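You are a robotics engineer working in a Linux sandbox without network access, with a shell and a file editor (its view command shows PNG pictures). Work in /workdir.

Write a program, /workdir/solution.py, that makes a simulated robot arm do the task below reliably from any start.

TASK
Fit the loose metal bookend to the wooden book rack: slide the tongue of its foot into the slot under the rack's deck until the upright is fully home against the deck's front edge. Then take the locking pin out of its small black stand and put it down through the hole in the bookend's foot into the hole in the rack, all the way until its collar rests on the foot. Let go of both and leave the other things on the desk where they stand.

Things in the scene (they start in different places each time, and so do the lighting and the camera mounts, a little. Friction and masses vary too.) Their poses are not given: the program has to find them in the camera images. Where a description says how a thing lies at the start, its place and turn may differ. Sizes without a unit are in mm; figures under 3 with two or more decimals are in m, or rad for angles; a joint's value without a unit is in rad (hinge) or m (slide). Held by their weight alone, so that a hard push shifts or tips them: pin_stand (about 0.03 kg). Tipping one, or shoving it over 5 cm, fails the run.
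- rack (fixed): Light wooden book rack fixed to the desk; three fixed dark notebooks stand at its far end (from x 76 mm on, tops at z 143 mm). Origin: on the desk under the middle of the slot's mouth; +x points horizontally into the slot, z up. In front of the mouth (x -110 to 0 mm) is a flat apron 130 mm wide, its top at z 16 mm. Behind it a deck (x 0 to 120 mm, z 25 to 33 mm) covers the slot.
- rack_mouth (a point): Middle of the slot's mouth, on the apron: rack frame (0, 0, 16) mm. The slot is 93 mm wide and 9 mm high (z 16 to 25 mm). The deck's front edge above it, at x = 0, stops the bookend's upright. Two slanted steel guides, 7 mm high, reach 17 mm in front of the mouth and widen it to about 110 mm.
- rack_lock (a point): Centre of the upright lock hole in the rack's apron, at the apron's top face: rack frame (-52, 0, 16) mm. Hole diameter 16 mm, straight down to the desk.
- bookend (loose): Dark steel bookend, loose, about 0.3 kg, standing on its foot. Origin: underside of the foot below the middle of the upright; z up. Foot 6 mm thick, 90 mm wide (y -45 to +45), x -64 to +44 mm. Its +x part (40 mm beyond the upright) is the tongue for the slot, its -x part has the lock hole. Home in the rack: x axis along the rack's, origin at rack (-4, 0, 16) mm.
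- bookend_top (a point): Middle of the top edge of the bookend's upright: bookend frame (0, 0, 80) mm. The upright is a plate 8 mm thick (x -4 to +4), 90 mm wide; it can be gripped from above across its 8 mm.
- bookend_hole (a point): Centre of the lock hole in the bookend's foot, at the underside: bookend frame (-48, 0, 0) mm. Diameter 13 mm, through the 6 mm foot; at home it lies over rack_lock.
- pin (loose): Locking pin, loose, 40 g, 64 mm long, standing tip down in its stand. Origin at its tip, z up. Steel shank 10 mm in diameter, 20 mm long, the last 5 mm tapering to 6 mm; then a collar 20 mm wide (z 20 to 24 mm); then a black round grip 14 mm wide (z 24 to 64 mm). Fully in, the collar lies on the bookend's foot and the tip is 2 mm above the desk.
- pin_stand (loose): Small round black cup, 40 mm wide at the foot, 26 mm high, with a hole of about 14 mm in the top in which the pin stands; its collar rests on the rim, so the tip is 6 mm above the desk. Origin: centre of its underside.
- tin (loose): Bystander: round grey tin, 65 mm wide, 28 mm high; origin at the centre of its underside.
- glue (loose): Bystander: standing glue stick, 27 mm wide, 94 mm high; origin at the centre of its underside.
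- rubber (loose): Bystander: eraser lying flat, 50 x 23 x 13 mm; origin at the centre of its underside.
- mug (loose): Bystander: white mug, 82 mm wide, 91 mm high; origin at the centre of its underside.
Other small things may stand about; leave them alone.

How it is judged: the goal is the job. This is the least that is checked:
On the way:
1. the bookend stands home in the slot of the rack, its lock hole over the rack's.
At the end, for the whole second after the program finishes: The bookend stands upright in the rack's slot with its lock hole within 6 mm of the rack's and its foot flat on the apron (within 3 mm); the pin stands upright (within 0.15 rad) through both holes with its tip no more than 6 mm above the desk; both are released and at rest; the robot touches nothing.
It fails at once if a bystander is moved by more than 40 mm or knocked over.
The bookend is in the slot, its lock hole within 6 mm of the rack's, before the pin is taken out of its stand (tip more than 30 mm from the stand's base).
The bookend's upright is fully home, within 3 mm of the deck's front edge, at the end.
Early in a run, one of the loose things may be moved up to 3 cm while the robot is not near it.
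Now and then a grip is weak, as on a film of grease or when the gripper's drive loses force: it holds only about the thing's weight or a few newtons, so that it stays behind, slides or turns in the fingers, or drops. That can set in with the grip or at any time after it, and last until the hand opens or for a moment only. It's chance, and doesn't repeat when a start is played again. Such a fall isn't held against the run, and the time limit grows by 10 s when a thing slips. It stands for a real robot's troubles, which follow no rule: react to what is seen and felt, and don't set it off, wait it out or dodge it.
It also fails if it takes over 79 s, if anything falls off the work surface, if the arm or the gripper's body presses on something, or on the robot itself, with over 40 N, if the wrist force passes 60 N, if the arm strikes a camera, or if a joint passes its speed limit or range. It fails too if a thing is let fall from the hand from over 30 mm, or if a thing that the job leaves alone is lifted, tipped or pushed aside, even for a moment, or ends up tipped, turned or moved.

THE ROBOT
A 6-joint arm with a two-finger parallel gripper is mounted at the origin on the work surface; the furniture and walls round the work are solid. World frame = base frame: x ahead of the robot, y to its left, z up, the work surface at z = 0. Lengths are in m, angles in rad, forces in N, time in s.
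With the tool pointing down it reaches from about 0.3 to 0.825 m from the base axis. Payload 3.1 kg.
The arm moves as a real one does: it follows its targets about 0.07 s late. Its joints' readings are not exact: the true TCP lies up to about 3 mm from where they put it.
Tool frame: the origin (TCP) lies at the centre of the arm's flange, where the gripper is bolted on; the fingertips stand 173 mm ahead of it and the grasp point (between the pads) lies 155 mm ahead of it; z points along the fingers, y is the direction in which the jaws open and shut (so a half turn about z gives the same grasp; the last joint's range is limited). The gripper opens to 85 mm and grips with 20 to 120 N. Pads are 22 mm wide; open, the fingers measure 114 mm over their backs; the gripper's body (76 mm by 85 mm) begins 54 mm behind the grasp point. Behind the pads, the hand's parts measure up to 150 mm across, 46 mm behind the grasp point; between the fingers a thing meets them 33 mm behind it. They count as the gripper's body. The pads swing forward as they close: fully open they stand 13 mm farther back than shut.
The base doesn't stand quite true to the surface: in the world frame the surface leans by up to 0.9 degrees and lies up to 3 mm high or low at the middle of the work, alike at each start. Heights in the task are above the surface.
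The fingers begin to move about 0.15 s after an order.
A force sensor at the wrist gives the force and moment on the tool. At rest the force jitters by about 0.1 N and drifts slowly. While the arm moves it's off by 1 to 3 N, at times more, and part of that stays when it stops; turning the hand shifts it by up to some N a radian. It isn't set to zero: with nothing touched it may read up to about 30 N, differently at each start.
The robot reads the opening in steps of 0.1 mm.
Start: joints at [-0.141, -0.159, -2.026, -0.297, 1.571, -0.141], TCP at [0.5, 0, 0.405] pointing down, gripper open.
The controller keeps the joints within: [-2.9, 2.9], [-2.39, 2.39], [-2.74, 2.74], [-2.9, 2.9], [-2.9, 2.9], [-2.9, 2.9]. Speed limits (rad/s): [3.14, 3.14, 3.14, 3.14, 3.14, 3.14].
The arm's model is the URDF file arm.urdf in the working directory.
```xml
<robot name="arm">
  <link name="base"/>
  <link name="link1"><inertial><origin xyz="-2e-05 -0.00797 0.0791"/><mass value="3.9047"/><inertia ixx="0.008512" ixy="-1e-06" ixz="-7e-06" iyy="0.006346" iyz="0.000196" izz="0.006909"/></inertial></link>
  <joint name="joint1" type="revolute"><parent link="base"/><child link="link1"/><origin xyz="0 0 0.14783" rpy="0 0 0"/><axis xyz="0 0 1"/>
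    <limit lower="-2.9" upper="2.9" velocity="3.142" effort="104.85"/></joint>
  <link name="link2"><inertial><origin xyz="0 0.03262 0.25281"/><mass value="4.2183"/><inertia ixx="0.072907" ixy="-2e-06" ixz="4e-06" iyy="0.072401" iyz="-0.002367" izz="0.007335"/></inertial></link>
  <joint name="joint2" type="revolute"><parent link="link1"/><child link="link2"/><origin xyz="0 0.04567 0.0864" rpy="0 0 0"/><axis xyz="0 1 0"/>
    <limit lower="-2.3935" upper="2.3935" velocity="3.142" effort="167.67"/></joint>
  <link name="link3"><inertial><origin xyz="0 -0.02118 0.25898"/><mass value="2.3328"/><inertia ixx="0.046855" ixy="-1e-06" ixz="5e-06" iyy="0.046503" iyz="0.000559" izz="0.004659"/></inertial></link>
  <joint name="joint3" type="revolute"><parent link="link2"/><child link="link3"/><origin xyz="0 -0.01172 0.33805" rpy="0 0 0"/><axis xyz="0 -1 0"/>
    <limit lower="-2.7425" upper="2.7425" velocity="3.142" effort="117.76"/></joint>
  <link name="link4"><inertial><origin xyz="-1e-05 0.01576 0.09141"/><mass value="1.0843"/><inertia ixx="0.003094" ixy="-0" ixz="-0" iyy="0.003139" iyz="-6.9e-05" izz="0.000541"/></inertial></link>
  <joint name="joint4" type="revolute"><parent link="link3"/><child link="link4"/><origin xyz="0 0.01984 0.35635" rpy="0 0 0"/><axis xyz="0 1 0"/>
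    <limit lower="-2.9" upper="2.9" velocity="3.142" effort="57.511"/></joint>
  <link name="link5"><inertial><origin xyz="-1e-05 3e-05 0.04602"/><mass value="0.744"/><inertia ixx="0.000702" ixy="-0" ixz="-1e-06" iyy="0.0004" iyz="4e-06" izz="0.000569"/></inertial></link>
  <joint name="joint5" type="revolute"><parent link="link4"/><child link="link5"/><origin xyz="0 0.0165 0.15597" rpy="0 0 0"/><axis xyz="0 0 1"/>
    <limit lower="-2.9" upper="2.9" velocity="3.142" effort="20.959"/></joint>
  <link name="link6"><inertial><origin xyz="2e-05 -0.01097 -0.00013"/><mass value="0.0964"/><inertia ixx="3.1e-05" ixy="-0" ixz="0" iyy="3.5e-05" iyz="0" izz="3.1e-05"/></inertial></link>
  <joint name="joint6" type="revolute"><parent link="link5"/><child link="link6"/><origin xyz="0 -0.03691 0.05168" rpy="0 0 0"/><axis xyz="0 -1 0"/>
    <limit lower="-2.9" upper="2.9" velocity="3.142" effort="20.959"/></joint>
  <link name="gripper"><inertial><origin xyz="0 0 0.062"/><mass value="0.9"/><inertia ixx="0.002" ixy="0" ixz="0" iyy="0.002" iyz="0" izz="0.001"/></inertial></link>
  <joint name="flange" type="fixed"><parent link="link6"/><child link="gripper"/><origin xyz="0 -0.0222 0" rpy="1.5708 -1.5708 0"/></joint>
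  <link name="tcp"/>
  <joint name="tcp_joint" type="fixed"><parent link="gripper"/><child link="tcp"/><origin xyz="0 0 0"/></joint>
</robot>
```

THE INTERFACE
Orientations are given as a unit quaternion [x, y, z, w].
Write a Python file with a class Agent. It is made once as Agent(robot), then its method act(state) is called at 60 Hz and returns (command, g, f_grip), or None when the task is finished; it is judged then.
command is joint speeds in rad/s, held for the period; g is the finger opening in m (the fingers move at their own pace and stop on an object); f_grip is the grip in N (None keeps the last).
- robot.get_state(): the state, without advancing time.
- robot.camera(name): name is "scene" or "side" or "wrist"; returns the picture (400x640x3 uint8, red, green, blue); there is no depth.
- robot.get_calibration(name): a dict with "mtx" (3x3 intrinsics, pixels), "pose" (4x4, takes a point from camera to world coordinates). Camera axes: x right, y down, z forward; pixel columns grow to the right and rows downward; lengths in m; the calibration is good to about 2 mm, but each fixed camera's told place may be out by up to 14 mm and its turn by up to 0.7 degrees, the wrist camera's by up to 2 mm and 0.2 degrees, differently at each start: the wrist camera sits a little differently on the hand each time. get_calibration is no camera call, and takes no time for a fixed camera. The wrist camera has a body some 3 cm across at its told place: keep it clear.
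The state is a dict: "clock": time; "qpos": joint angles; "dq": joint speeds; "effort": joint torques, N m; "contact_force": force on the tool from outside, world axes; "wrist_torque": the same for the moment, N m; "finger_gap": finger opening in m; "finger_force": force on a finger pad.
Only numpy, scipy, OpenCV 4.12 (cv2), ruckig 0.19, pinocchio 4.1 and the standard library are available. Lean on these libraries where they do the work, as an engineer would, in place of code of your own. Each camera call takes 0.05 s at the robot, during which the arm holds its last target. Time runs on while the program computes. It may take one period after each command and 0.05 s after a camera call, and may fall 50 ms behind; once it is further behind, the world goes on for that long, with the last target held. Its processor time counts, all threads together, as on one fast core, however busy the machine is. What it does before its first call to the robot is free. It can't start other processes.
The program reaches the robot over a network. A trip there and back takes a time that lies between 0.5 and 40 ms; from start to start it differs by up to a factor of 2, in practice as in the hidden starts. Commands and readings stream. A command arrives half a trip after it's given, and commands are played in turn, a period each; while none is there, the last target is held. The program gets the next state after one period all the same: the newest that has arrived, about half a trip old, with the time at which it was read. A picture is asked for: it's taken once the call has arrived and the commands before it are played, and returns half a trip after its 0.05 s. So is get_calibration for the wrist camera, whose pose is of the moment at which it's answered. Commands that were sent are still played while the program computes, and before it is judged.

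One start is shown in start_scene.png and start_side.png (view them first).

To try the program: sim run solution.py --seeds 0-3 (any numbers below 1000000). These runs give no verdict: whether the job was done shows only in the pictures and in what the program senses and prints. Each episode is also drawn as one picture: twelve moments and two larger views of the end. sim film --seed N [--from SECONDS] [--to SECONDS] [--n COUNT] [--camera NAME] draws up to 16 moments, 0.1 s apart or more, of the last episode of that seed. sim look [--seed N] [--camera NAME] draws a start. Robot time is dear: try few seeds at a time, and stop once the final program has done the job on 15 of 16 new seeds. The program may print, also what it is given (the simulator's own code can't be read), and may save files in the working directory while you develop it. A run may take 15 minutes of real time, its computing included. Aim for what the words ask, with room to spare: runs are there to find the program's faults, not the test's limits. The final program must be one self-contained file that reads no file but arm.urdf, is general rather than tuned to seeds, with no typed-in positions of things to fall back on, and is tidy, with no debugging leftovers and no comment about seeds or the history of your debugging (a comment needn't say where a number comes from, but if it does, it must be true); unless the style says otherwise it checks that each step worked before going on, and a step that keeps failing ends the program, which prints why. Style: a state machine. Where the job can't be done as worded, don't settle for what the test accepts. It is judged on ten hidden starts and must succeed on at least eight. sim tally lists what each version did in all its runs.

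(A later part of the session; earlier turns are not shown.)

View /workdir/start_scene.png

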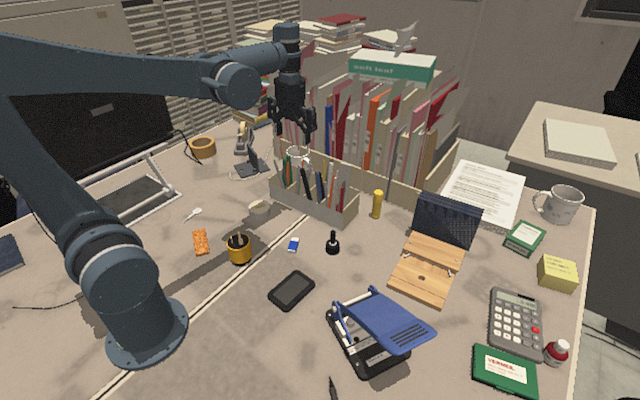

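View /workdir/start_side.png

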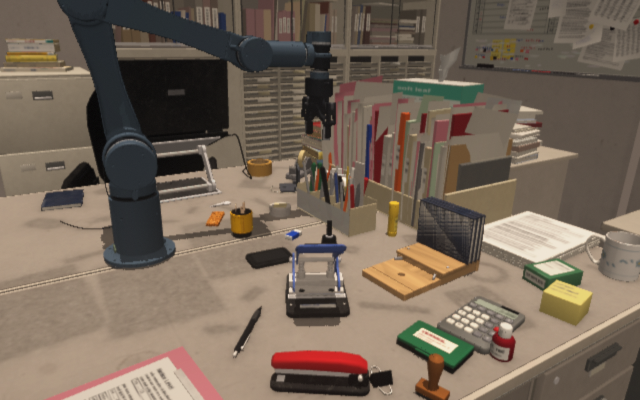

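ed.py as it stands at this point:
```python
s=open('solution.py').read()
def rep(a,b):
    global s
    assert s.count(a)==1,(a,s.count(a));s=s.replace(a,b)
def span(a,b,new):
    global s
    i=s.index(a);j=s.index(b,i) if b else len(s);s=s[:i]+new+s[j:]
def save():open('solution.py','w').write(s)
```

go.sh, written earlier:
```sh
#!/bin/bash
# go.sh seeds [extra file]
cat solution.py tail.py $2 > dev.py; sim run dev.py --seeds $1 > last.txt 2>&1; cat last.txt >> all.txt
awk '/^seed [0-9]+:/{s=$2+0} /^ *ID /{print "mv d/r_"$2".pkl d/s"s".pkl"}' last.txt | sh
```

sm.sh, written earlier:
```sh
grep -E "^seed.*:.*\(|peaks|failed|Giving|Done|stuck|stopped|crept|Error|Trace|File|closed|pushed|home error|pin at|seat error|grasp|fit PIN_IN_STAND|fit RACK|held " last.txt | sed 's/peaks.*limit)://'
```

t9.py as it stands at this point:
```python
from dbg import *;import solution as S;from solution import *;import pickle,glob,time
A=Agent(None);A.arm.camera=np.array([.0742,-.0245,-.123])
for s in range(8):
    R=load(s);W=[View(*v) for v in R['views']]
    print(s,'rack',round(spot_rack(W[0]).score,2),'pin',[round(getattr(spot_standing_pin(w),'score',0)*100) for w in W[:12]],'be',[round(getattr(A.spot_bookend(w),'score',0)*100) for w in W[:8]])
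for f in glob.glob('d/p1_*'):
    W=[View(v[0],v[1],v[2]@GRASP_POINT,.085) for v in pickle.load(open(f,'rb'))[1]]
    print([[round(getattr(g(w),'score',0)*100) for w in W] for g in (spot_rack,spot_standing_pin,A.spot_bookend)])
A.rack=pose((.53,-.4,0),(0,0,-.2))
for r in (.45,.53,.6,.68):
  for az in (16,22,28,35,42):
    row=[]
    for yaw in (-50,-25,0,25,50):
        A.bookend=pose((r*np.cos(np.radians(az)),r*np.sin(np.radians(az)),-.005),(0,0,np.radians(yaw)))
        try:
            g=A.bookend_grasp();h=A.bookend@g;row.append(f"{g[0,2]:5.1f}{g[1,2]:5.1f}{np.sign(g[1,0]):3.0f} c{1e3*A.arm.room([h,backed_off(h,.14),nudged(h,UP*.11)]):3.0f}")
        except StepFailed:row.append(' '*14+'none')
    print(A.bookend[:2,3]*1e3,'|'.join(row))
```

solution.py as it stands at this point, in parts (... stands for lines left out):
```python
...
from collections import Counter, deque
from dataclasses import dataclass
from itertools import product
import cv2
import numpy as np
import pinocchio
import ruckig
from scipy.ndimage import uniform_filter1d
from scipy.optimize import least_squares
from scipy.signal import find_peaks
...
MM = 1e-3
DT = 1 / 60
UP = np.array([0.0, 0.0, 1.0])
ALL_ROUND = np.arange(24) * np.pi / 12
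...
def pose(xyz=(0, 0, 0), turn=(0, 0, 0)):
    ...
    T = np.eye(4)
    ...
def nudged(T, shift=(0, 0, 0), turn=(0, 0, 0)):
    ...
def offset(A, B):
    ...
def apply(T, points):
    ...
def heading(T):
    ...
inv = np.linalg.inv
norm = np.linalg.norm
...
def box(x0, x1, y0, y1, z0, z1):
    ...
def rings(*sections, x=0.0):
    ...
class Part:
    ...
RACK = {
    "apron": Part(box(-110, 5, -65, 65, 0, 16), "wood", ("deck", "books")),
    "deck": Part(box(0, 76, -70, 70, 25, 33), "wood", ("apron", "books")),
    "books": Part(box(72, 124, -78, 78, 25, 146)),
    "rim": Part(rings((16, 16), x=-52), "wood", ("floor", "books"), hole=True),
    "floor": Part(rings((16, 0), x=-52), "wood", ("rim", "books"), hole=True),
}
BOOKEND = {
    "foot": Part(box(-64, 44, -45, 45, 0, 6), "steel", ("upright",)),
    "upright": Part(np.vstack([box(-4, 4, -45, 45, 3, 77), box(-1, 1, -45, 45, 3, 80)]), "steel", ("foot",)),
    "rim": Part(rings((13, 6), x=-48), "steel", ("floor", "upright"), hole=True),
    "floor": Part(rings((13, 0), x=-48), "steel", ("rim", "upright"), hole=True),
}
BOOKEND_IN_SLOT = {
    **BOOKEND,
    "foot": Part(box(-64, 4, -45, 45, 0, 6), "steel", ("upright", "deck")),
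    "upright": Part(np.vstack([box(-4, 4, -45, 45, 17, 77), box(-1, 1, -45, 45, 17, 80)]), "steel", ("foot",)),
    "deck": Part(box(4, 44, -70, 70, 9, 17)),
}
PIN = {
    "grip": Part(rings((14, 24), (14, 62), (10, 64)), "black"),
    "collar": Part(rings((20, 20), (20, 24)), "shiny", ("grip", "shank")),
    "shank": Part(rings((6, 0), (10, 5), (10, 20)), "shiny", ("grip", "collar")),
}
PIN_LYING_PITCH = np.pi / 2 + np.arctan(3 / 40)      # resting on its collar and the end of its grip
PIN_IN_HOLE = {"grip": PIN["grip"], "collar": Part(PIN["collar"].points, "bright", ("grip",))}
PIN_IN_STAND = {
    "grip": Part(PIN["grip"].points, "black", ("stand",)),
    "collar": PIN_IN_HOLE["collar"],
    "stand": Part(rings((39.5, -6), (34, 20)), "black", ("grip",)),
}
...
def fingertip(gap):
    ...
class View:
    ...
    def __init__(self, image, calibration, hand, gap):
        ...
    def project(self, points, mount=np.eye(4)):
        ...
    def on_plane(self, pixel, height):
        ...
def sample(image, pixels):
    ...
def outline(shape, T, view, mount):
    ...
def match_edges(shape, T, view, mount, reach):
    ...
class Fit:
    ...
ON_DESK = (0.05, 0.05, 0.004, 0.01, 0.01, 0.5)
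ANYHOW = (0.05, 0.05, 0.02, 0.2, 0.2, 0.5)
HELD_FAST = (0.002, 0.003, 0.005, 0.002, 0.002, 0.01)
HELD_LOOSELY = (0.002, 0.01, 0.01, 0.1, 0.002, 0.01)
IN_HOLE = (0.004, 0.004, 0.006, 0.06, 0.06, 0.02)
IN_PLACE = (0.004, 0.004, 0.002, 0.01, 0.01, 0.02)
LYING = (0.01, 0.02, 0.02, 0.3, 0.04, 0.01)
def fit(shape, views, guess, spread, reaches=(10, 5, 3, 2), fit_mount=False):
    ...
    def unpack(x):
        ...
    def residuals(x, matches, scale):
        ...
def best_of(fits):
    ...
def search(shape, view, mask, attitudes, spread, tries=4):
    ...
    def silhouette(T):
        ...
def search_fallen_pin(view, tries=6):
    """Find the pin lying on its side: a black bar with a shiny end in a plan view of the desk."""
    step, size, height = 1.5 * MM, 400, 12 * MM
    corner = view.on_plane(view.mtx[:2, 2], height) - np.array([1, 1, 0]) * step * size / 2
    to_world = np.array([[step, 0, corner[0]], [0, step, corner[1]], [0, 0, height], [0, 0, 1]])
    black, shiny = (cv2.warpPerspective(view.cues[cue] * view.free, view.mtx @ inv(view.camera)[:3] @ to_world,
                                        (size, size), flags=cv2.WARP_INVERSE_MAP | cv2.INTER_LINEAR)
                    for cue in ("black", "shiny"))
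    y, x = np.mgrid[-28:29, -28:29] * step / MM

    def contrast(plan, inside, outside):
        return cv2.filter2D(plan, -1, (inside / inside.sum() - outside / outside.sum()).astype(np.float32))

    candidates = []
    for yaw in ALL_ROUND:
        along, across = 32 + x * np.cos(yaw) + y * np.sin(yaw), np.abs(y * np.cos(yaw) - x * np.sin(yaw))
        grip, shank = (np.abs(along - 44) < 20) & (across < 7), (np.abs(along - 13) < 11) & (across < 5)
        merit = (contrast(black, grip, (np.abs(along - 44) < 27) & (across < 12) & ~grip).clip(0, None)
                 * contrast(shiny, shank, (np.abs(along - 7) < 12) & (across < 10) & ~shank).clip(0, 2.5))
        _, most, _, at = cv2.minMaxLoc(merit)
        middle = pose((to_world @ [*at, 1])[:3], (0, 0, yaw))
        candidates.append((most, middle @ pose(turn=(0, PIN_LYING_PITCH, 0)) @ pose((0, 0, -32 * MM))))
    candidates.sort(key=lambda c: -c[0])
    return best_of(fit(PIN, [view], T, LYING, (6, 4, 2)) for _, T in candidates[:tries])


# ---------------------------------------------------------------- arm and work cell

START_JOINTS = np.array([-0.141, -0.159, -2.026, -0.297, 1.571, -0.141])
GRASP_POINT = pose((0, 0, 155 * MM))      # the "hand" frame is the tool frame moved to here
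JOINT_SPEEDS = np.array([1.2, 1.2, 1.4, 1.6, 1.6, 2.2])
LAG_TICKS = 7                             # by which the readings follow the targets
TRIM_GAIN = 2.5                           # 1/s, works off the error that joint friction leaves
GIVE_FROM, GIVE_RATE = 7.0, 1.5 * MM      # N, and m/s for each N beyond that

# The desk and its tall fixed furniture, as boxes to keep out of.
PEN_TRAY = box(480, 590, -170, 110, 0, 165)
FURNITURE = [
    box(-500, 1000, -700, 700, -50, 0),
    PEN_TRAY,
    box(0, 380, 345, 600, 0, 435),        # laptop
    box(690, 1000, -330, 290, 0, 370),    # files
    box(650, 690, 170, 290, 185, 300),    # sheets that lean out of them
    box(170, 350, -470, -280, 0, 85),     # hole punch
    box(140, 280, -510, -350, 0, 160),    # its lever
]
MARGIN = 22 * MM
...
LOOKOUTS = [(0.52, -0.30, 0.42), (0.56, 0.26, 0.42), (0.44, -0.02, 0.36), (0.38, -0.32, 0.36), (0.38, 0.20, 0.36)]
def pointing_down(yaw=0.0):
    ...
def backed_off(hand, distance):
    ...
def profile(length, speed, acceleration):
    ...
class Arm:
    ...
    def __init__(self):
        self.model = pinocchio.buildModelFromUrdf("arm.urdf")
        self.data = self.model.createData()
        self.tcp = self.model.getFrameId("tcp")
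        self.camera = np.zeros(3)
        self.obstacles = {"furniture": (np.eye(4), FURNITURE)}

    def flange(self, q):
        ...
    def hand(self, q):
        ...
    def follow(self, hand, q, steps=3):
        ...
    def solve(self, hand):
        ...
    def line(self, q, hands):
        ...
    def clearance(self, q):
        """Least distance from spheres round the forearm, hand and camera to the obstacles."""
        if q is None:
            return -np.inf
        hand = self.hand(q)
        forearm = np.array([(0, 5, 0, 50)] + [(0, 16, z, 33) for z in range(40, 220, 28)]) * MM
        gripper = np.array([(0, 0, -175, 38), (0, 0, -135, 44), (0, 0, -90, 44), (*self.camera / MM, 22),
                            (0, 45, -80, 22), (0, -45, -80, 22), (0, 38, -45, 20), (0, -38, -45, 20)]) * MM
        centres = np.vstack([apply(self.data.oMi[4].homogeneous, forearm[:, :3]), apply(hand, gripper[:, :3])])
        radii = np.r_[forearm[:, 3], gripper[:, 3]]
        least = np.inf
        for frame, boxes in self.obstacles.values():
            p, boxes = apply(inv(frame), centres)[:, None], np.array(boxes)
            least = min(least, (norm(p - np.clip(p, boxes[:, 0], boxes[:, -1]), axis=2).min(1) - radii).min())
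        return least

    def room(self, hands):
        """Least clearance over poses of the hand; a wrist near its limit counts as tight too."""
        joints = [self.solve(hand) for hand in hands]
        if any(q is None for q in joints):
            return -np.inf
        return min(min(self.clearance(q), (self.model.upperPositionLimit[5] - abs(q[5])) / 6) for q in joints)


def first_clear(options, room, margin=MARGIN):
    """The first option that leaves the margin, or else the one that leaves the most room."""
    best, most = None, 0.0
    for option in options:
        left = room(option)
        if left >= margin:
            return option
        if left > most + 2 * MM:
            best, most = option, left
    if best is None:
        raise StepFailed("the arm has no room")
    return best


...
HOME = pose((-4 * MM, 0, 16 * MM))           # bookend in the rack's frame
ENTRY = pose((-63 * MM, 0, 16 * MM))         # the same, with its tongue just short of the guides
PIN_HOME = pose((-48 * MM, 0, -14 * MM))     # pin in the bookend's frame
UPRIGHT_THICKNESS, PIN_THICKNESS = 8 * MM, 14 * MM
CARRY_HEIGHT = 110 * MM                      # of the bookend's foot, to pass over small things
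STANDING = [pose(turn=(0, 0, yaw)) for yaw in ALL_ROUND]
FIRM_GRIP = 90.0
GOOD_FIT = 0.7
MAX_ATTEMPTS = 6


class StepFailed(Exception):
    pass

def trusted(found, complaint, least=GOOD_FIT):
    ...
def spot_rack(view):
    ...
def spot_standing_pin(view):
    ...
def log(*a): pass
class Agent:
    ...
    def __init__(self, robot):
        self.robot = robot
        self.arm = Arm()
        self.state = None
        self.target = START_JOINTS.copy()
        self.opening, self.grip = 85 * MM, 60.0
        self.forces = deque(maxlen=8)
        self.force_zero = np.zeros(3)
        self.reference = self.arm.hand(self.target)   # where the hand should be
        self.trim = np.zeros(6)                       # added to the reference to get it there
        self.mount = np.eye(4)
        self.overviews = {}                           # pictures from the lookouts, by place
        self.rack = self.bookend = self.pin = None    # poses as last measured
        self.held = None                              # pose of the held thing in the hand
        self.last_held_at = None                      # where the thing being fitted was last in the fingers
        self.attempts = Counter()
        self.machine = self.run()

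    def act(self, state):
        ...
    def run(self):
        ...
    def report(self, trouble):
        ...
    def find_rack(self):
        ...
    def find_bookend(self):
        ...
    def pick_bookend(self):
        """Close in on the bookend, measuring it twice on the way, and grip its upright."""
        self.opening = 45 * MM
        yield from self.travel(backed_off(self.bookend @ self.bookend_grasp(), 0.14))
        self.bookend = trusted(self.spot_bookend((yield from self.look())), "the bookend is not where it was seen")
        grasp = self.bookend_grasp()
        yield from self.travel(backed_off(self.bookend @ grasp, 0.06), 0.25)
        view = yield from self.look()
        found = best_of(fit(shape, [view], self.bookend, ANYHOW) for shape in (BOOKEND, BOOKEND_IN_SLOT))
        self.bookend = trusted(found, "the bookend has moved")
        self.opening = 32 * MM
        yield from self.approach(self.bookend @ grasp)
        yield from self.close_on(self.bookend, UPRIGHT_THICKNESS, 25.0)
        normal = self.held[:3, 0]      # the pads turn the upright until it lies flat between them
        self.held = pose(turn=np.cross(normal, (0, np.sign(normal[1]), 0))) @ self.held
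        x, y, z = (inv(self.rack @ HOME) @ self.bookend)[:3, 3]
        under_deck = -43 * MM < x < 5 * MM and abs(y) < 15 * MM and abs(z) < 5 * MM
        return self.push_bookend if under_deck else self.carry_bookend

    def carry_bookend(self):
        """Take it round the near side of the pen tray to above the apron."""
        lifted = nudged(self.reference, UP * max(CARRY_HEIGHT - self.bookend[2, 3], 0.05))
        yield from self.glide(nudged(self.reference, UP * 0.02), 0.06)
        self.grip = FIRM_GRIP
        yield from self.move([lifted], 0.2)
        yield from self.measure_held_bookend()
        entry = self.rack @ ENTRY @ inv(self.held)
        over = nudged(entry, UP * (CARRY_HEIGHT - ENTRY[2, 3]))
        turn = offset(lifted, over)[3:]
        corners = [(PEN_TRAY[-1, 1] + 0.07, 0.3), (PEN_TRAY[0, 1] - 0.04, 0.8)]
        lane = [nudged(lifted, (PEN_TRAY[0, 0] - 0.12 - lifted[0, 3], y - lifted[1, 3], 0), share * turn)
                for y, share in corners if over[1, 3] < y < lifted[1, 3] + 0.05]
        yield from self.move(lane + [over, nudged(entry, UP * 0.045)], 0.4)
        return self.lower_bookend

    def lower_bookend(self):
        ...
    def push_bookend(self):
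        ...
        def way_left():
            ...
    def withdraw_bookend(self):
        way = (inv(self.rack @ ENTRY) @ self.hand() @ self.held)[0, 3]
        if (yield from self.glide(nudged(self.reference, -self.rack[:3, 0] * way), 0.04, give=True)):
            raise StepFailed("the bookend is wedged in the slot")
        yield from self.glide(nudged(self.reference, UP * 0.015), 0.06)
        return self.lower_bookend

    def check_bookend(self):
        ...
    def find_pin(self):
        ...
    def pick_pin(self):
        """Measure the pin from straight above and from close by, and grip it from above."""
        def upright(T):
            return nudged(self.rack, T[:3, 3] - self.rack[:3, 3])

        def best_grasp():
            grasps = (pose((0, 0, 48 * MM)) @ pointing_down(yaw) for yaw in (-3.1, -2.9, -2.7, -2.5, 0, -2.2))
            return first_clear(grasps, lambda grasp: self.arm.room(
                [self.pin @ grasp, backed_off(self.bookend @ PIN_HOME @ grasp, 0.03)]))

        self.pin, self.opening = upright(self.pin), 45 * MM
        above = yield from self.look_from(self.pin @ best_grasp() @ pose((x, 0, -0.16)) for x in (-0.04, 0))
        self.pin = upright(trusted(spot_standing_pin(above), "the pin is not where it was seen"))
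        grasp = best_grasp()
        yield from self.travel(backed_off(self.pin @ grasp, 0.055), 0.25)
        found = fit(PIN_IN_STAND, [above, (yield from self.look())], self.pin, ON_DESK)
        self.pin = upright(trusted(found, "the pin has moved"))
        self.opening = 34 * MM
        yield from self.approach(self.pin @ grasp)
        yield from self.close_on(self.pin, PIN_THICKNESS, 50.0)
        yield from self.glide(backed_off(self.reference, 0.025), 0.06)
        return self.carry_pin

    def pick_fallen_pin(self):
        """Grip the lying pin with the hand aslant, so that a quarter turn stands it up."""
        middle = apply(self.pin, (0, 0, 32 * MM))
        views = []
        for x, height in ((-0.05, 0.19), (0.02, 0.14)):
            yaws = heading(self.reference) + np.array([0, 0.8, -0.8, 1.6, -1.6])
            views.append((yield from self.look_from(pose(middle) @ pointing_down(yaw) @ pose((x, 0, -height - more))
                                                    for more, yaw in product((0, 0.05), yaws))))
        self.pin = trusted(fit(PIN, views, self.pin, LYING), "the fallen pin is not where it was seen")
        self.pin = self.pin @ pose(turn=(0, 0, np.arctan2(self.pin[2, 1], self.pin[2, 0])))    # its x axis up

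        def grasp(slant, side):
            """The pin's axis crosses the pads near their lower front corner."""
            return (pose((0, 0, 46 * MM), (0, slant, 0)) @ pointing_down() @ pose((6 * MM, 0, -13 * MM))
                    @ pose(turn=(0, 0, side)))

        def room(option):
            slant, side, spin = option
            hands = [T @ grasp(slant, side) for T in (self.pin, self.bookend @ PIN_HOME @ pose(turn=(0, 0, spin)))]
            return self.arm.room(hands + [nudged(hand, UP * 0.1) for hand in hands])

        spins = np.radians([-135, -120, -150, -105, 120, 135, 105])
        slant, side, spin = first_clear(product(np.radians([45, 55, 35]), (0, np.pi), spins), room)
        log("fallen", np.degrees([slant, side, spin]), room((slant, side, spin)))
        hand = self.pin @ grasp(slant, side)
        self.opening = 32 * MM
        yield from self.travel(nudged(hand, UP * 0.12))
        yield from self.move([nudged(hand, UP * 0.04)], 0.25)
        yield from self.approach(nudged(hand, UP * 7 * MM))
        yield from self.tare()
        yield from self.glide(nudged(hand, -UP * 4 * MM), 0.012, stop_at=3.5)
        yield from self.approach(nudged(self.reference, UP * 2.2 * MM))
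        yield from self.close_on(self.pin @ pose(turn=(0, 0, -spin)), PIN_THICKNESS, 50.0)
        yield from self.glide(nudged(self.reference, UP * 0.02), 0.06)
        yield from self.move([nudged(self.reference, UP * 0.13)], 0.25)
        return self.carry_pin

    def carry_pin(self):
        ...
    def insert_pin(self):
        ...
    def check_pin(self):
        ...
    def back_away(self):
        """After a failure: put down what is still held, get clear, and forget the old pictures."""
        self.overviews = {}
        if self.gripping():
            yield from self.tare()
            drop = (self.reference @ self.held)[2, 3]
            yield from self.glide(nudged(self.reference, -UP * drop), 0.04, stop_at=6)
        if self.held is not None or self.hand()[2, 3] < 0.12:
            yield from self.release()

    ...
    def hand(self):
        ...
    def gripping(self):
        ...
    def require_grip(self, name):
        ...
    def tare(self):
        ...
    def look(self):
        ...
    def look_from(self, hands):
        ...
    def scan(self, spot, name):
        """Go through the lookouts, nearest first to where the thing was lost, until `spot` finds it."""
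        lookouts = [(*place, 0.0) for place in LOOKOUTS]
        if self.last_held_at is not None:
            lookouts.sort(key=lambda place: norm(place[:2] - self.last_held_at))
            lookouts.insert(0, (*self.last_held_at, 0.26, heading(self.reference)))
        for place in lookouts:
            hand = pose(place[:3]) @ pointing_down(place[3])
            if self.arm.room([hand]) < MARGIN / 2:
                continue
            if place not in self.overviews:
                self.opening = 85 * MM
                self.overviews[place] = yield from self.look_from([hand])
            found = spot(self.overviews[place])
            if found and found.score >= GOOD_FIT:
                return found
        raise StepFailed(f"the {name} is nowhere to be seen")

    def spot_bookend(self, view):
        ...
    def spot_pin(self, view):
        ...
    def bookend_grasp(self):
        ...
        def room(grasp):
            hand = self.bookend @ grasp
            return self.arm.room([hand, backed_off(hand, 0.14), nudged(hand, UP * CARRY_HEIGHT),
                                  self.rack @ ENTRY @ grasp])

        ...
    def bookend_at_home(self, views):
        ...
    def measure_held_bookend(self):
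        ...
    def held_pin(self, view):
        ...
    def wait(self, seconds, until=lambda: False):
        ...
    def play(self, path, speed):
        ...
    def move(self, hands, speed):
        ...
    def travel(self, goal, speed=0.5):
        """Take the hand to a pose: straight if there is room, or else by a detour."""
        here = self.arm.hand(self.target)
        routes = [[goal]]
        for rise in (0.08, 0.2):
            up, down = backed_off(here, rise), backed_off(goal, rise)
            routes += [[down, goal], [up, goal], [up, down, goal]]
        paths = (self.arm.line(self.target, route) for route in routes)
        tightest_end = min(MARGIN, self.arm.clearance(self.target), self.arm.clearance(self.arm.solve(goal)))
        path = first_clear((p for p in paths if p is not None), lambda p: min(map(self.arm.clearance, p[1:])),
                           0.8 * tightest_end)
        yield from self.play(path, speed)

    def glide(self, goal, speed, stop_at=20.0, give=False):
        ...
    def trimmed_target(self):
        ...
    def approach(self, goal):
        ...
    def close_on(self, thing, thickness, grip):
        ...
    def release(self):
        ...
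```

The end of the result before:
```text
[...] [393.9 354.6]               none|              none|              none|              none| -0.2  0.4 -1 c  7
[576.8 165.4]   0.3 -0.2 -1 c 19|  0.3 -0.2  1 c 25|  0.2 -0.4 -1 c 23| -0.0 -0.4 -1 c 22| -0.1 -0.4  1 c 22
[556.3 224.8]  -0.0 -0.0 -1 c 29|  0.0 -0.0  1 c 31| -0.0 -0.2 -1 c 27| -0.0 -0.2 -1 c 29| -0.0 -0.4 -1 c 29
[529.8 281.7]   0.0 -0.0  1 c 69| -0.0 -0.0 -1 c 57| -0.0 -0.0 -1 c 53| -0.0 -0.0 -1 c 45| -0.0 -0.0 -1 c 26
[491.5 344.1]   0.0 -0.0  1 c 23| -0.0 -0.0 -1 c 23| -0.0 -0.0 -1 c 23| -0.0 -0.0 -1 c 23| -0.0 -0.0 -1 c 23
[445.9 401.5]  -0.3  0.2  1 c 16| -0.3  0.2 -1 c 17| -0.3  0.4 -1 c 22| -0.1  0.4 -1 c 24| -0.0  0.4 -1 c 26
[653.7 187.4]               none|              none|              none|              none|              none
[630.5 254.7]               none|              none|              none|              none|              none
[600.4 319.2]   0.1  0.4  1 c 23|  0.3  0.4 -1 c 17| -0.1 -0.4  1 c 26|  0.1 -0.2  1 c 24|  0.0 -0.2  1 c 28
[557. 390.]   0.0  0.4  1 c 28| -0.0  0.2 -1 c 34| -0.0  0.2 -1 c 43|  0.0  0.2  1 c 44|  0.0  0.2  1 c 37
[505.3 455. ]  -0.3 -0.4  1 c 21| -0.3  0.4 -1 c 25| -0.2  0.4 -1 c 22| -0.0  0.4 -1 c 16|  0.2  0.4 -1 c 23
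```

```bash
cd /workdir; python - <<'E'
from ed import *
rep("box(690, 1000, -330, 290","box(687, 1000, -330, 270")
rep("box(650, 690, 170, 290, 185, 300)","box(660, 690, 170, 280, 170, 250)")
rep('''        self.camera = np.zeros(3)
''','''        self.camera = np.zeros(3)          # its place in the hand frame
        self.load = np.empty((0, 3))       # corners of a carried thing, in the hand frame
''')
rep('''apply(hand, gripper[:, :3])])
        radii = np.r_[forearm[:, 3], gripper[:, 3]]''','''
                             apply(hand, gripper[:, :3]), apply(hand, self.load)])
        radii = np.r_[forearm[:, 3], gripper[:, 3], np.zeros(len(self.load))]''')
rep("forearm[:, :3]), \n","forearm[:, :3]),\n")
rep('''for q in joints)


def first''','''for q in joints)

    def eased(self, hand):
        """A pose of the hand, moved a little aside if it is tight there."""
        if self.room([hand]) >= MARGIN:
            return hand
        options = [hand] + [nudged(hand, (0.04 * np.cos(a), 0.04 * np.sin(a), 0)) for a in ALL_ROUND[::2]]
        return max(options, key=lambda option: self.room([option]))


def first''')
rep("best, most = None, 0.0","best, most = None, -10 * MM      # the spheres and boxes are somewhat oversize")
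rep("self.travel(backed_off(self.bookend @ self.bookend_grasp(), 0.14))","self.travel(self.arm.eased(backed_off(self.bookend @ self.bookend_grasp(), 0.14)))")
rep("backed_off(self.bookend @ grasp, 0.06), 0.25)","backed_off(self.bookend @ grasp, 0.055), 0.25)")
rep('''[hand, backed_off(hand, 0.14), nudged(hand, UP * CARRY_HEIGHT),
                                  self.rack @ ENTRY @ grasp])''','''[hand, backed_off(hand, 0.055), self.rack @ ENTRY @ grasp])''')
span("        lifted = nudged(self.reference, UP * max(CARRY","        return self.lower_bookend",'''        self.arm.load = apply(self.held, BOOKEND["foot"].points)
        lifted = self.arm.eased(nudged(self.reference, UP * max(CARRY_HEIGHT - self.bookend[2, 3], 0.05)))
        yield from self.glide(backed_off(self.reference, 0.025), 0.06)
        self.grip = FIRM_GRIP
        yield from self.move([lifted], 0.2)
        yield from self.measure_held_bookend()
        entry = self.rack @ ENTRY @ inv(self.held)
        over = nudged(entry, UP * (CARRY_HEIGHT - ENTRY[2, 3]))
        turn = offset(lifted, over)[3:]

        def route(before, beside):
            corners = [(PEN_TRAY[-1, 1] + beside, 0.4), (PEN_TRAY[0, 1] - 0.05, 0.9)]
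            return [nudged(lifted, (PEN_TRAY[0, 0] - before, y, over[2, 3]) - lifted[:3, 3], share * turn)
                    for y, share in corners if over[1, 3] < y < lifted[1, 3] + 0.1] + [over, nudged(entry, UP * 0.045)]

        yield from self.take_route([route(*way) for way in product((0.12, 0.1), (0.1, 0.075, 0.13))], 0.4)
        self.arm.load = np.empty((0, 3))
''')
rep("backed_off(self.reference, 0.025), 0.06)\n        self.grip","nudged(self.reference, UP * 0.02), 0.06)\n        self.grip")
rep('''        self.overviews = {}
''','''        self.overviews, self.arm.load = {}, np.empty((0, 3))
''')
rep('''        paths = (self.arm.line''','''        yield from self.take_route(routes, speed)

    def take_route(self, routes, speed):
        """Of several routes to one goal, take the first that is not much tighter than its ends."""
        goal = routes[0][-1]
        paths = (self.arm.line''')
rep("found.score >= GOOD_FIT:\n                return found","found.score >= SURE_FIT:\n                return found")
rep("GOOD_FIT = 0.7","GOOD_FIT, SURE_FIT = 0.7, 0.77               # scores to confirm a thing, and to tell it from all others")
save()
E
sed -i 's/^for s in range(8):/for s in []:/; s/in glob.glob(.d.p1_..):/in []:/; s/backed_off(h,.14),nudged(h,UP\*.11)/backed_off(h,.055)/; s/(.45,.53,.6,.68)/(.62,.665)/' t9.py; python t9.py; ./go.sh 2; sh sm.sh;  ./go.sh 4-5; sh sm.sh
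```

```text
[596.  170.9]   0.3 -0.0  1 c 22|  0.2 -0.0  1 c 24|  0.2 -0.4 -1 c 25|  0.0 -0.4  1 c 23|  0.0 -0.4  1 c 23
[574.9 232.3]  -0.0 -0.0 -1 c 31| -0.0 -0.0 -1 c 22|  0.1 -0.0 -1 c 29| -0.0 -0.4 -1 c 32| -0.0 -0.4 -1 c 32
[547.4 291.1]   0.0 -0.0  1 c 62| -0.0 -0.0 -1 c 50| -0.0 -0.0 -1 c 46| -0.0 -0.0 -1 c 37| -0.0 -0.2 -1 c 38
[507.9 355.6]   0.0  0.2  1 c 27| -0.0  0.2 -1 c 41| -0.0  0.2 -1 c 51| -0.0  0.2 -1 c 54| -0.0  0.2 -1 c 37
[460.7 414.9]  -0.3  0.2  1 c 12| -0.3  0.4 -1 c 25| -0.2  0.4 -1 c 31| -0.0  0.4 -1 c 28|  0.1  0.4 -1 c 28
[639.2 183.3]   0.3  0.4  1 c 17|  0.3  0.2  1 c  5|  0.3  0.2 -1 c -3|  0.3 -0.4  1 c 13|  0.2 -0.4  1 c 21
[616.6 249.1]   0.1  0.2 -1 c 22|  0.2  0.4  1 c 24|  0.3 -0.4 -1 c 16|  0.1 -0.4  1 c 23|  0.0 -0.4  1 c 32
[587.2 312.2]   0.0  0.2  1 c 42| -0.0  0.4 -1 c 32| -0.0 -0.2 -1 c 26|  0.0 -0.0  1 c 36|  0.0 -0.0  1 c 36
[544.7 381.4]   0.0  0.2  1 c 23| -0.0  0.2 -1 c 36| -0.0  0.2 -1 c 44| -0.0  0.2 -1 c 27| -0.0  0.2 -1 c 31
[494.2 445. ]  -0.3  0.4  1 c 10| -0.3  0.4 -1 c 28| -0.2  0.4 -1 c 25| -0.0  0.4 -1 c 18|  0.2  0.4 -1 c 24
seed 2: ran (78.56 s, 3.67 s of it while the program computed)
   {'wrist_N': 19.15, 'joint_speed': 0.7}
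    [5.56] fit RACK [1, 2, 3] 0.99 [ 583.7 -414.3   -1.1] n [0.7 0.2] yaw -22.4 [ 0.8 -2.1 -0.8  1.8  0.4 -0.2]
    [8.18] grasp [0.28, 0.37, -0.89] 0.9211
    [10.32] grasp [0.28, 0.37, -0.89] 0.9211
    [14.75] closed 0.01483 22.06 [-0.6 -0.4  5.5]
    14.8 s: pick_bookend failed: the fingers did not close on it
    [20.27] grasp [0.28, 0.37, -0.89] 0.9211
    [22.44] grasp [0.28, 0.37, -0.89] 0.9211
    [26.88] closed 0.01483 22.34 [-1.1 -0.4  5.7]
    26.9 s: pick_bookend failed: the fingers did not close on it
    [32.38] grasp [0.28, 0.37, -0.89] 0.9211
    [34.57] grasp [0.28, 0.37, -0.89] 0.9211
    [38.98] closed 0.01483 22.68 [-1.1 -0.4  6. ]
    39.0 s: pick_bookend failed: the fingers did not close on it
    [44.61] grasp [0.28, 0.37, -0.89] 0.9211
    [46.85] grasp [0.28, 0.37, -0.89] 0.9211
    [51.27] closed 0.01066 24.53 [-0.6 -0.2  9.8]
    [53.20] held [-2.   4.7  8.1  0.6  0.1 -2.2] 0.824
    [56.49] held [-0.1 -0.  -0.1  0.   0.4 -0.6] 0.8004
    [61.33] pushed to -0.06114
    [62.93] home error [-0.2  0.   0.6]
    [65.83] fit PIN_IN_STAND [22, 23] 0.85 [ 508.1 -255.1    3.7] n [0.9 0.4] yaw -20.7 
    [67.91] closed 0.01267 48.89 [-0.1  0.1  1.1]
    [70.57] home error [ 0.  -0.7  0.4]
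    [74.44] pin at [ 1.2 -0.4 -0.7] -0.6537
    [77.26] seat error [ 0.5 -1.4  1.  -5.9 20.6  0.3]
    [77.26] home error [ 0.3 -0.7  0.9]
    Done: the bookend is home and the pin is in.
seed 4: ran (42.95 s, 0.74 s of it while the program computed)
   {'wrist_N': 21.35, 'joint_speed': 0.7}
    [5.53] fit RACK [1, 2, 3] 0.99 [ 530.8 -297.6   -2.9] n [0.7 0.1] yaw -22.6 [ 1.4 -0.7 -0.3  0.7  0.9 -0.1]
    [8.02] grasp [0.2, -0.19, -0.96] -0.9801
    [9.97] grasp [0.1, 0.2, -0.98] 0.9801
    [15.03] closed 0.009504 24.99 [-0.3 -1.4  8.9]
    [16.90] held [ 0.4  2.   1.8 -0.2  0.2  3.1] 0.8621
    [19.81] held [ 0.  -0.   0.1  0.   0.   0.2] 0.8716
    [24.54] pushed to -0.3995
    [26.14] home error [-0.  -1.   0.3]
    [30.27] fit PIN_IN_STAND [10, 11] 0.95 [ 394.6 -151.8    5. ] n [0.4 0.2] yaw -25.7 
    [32.33] closed 0.01267 48.82 [ 0.3 -0.1  1.1]
    [35.41] home error [ 0.2 -0.7  0.3]
    [38.86] pin at [ 1.5 -0.5  1.6] 1.552
    [41.65] seat error [  2.1  -0.    0.4   6.1 -20.8  -0.1]
    [41.65] home error [ 0.2 -1.   0.7]
    Done: the bookend is home and the pin is in.
seed 5: ran (41.2 s, 0.71 s of it while the program computed)
   {'wrist_N': 22.68, 'joint_speed': 0.7}
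    [5.56] fit RACK [1, 2, 3] 0.99 [ 504.8 -425.1   -1. ] n [0.7 0.2] yaw -15.2 [ 0.8  0.   0.   0.1  0.5 -0. ]
    [13.58] closed 0.007632 29.35 [0.6 0.2 1.5]
    [15.47] held [-0.  -0.1  0.4  0.  -0.  -0.5] 0.93
    [18.48] held [-0.1 -0.   0.3  0.   0.   0.2] 0.8656
    [23.58] pushed to -0.8521
    [25.21] home error [ 0.1 -0.3  0.2]
    [28.23] fit PIN_IN_STAND [10, 11] 0.78 [ 392.  -169.     8.2] n [0.5 0.4] yaw -8.7 
    [30.26] closed 0.01253 48.81 [0.4 0.  1.1]
    [33.27] home error [ 0.6 -0.3  0.7]
    [36.88] pin at [ 0.8 -0.3  3.7] 3.677
    [39.89] seat error [  2.   -0.5   1.    6.7 -21.5   0.1]
    [39.89] home error [ 0.1 -0.8  0.8]
    Done: the bookend is home and the pin is in.
```

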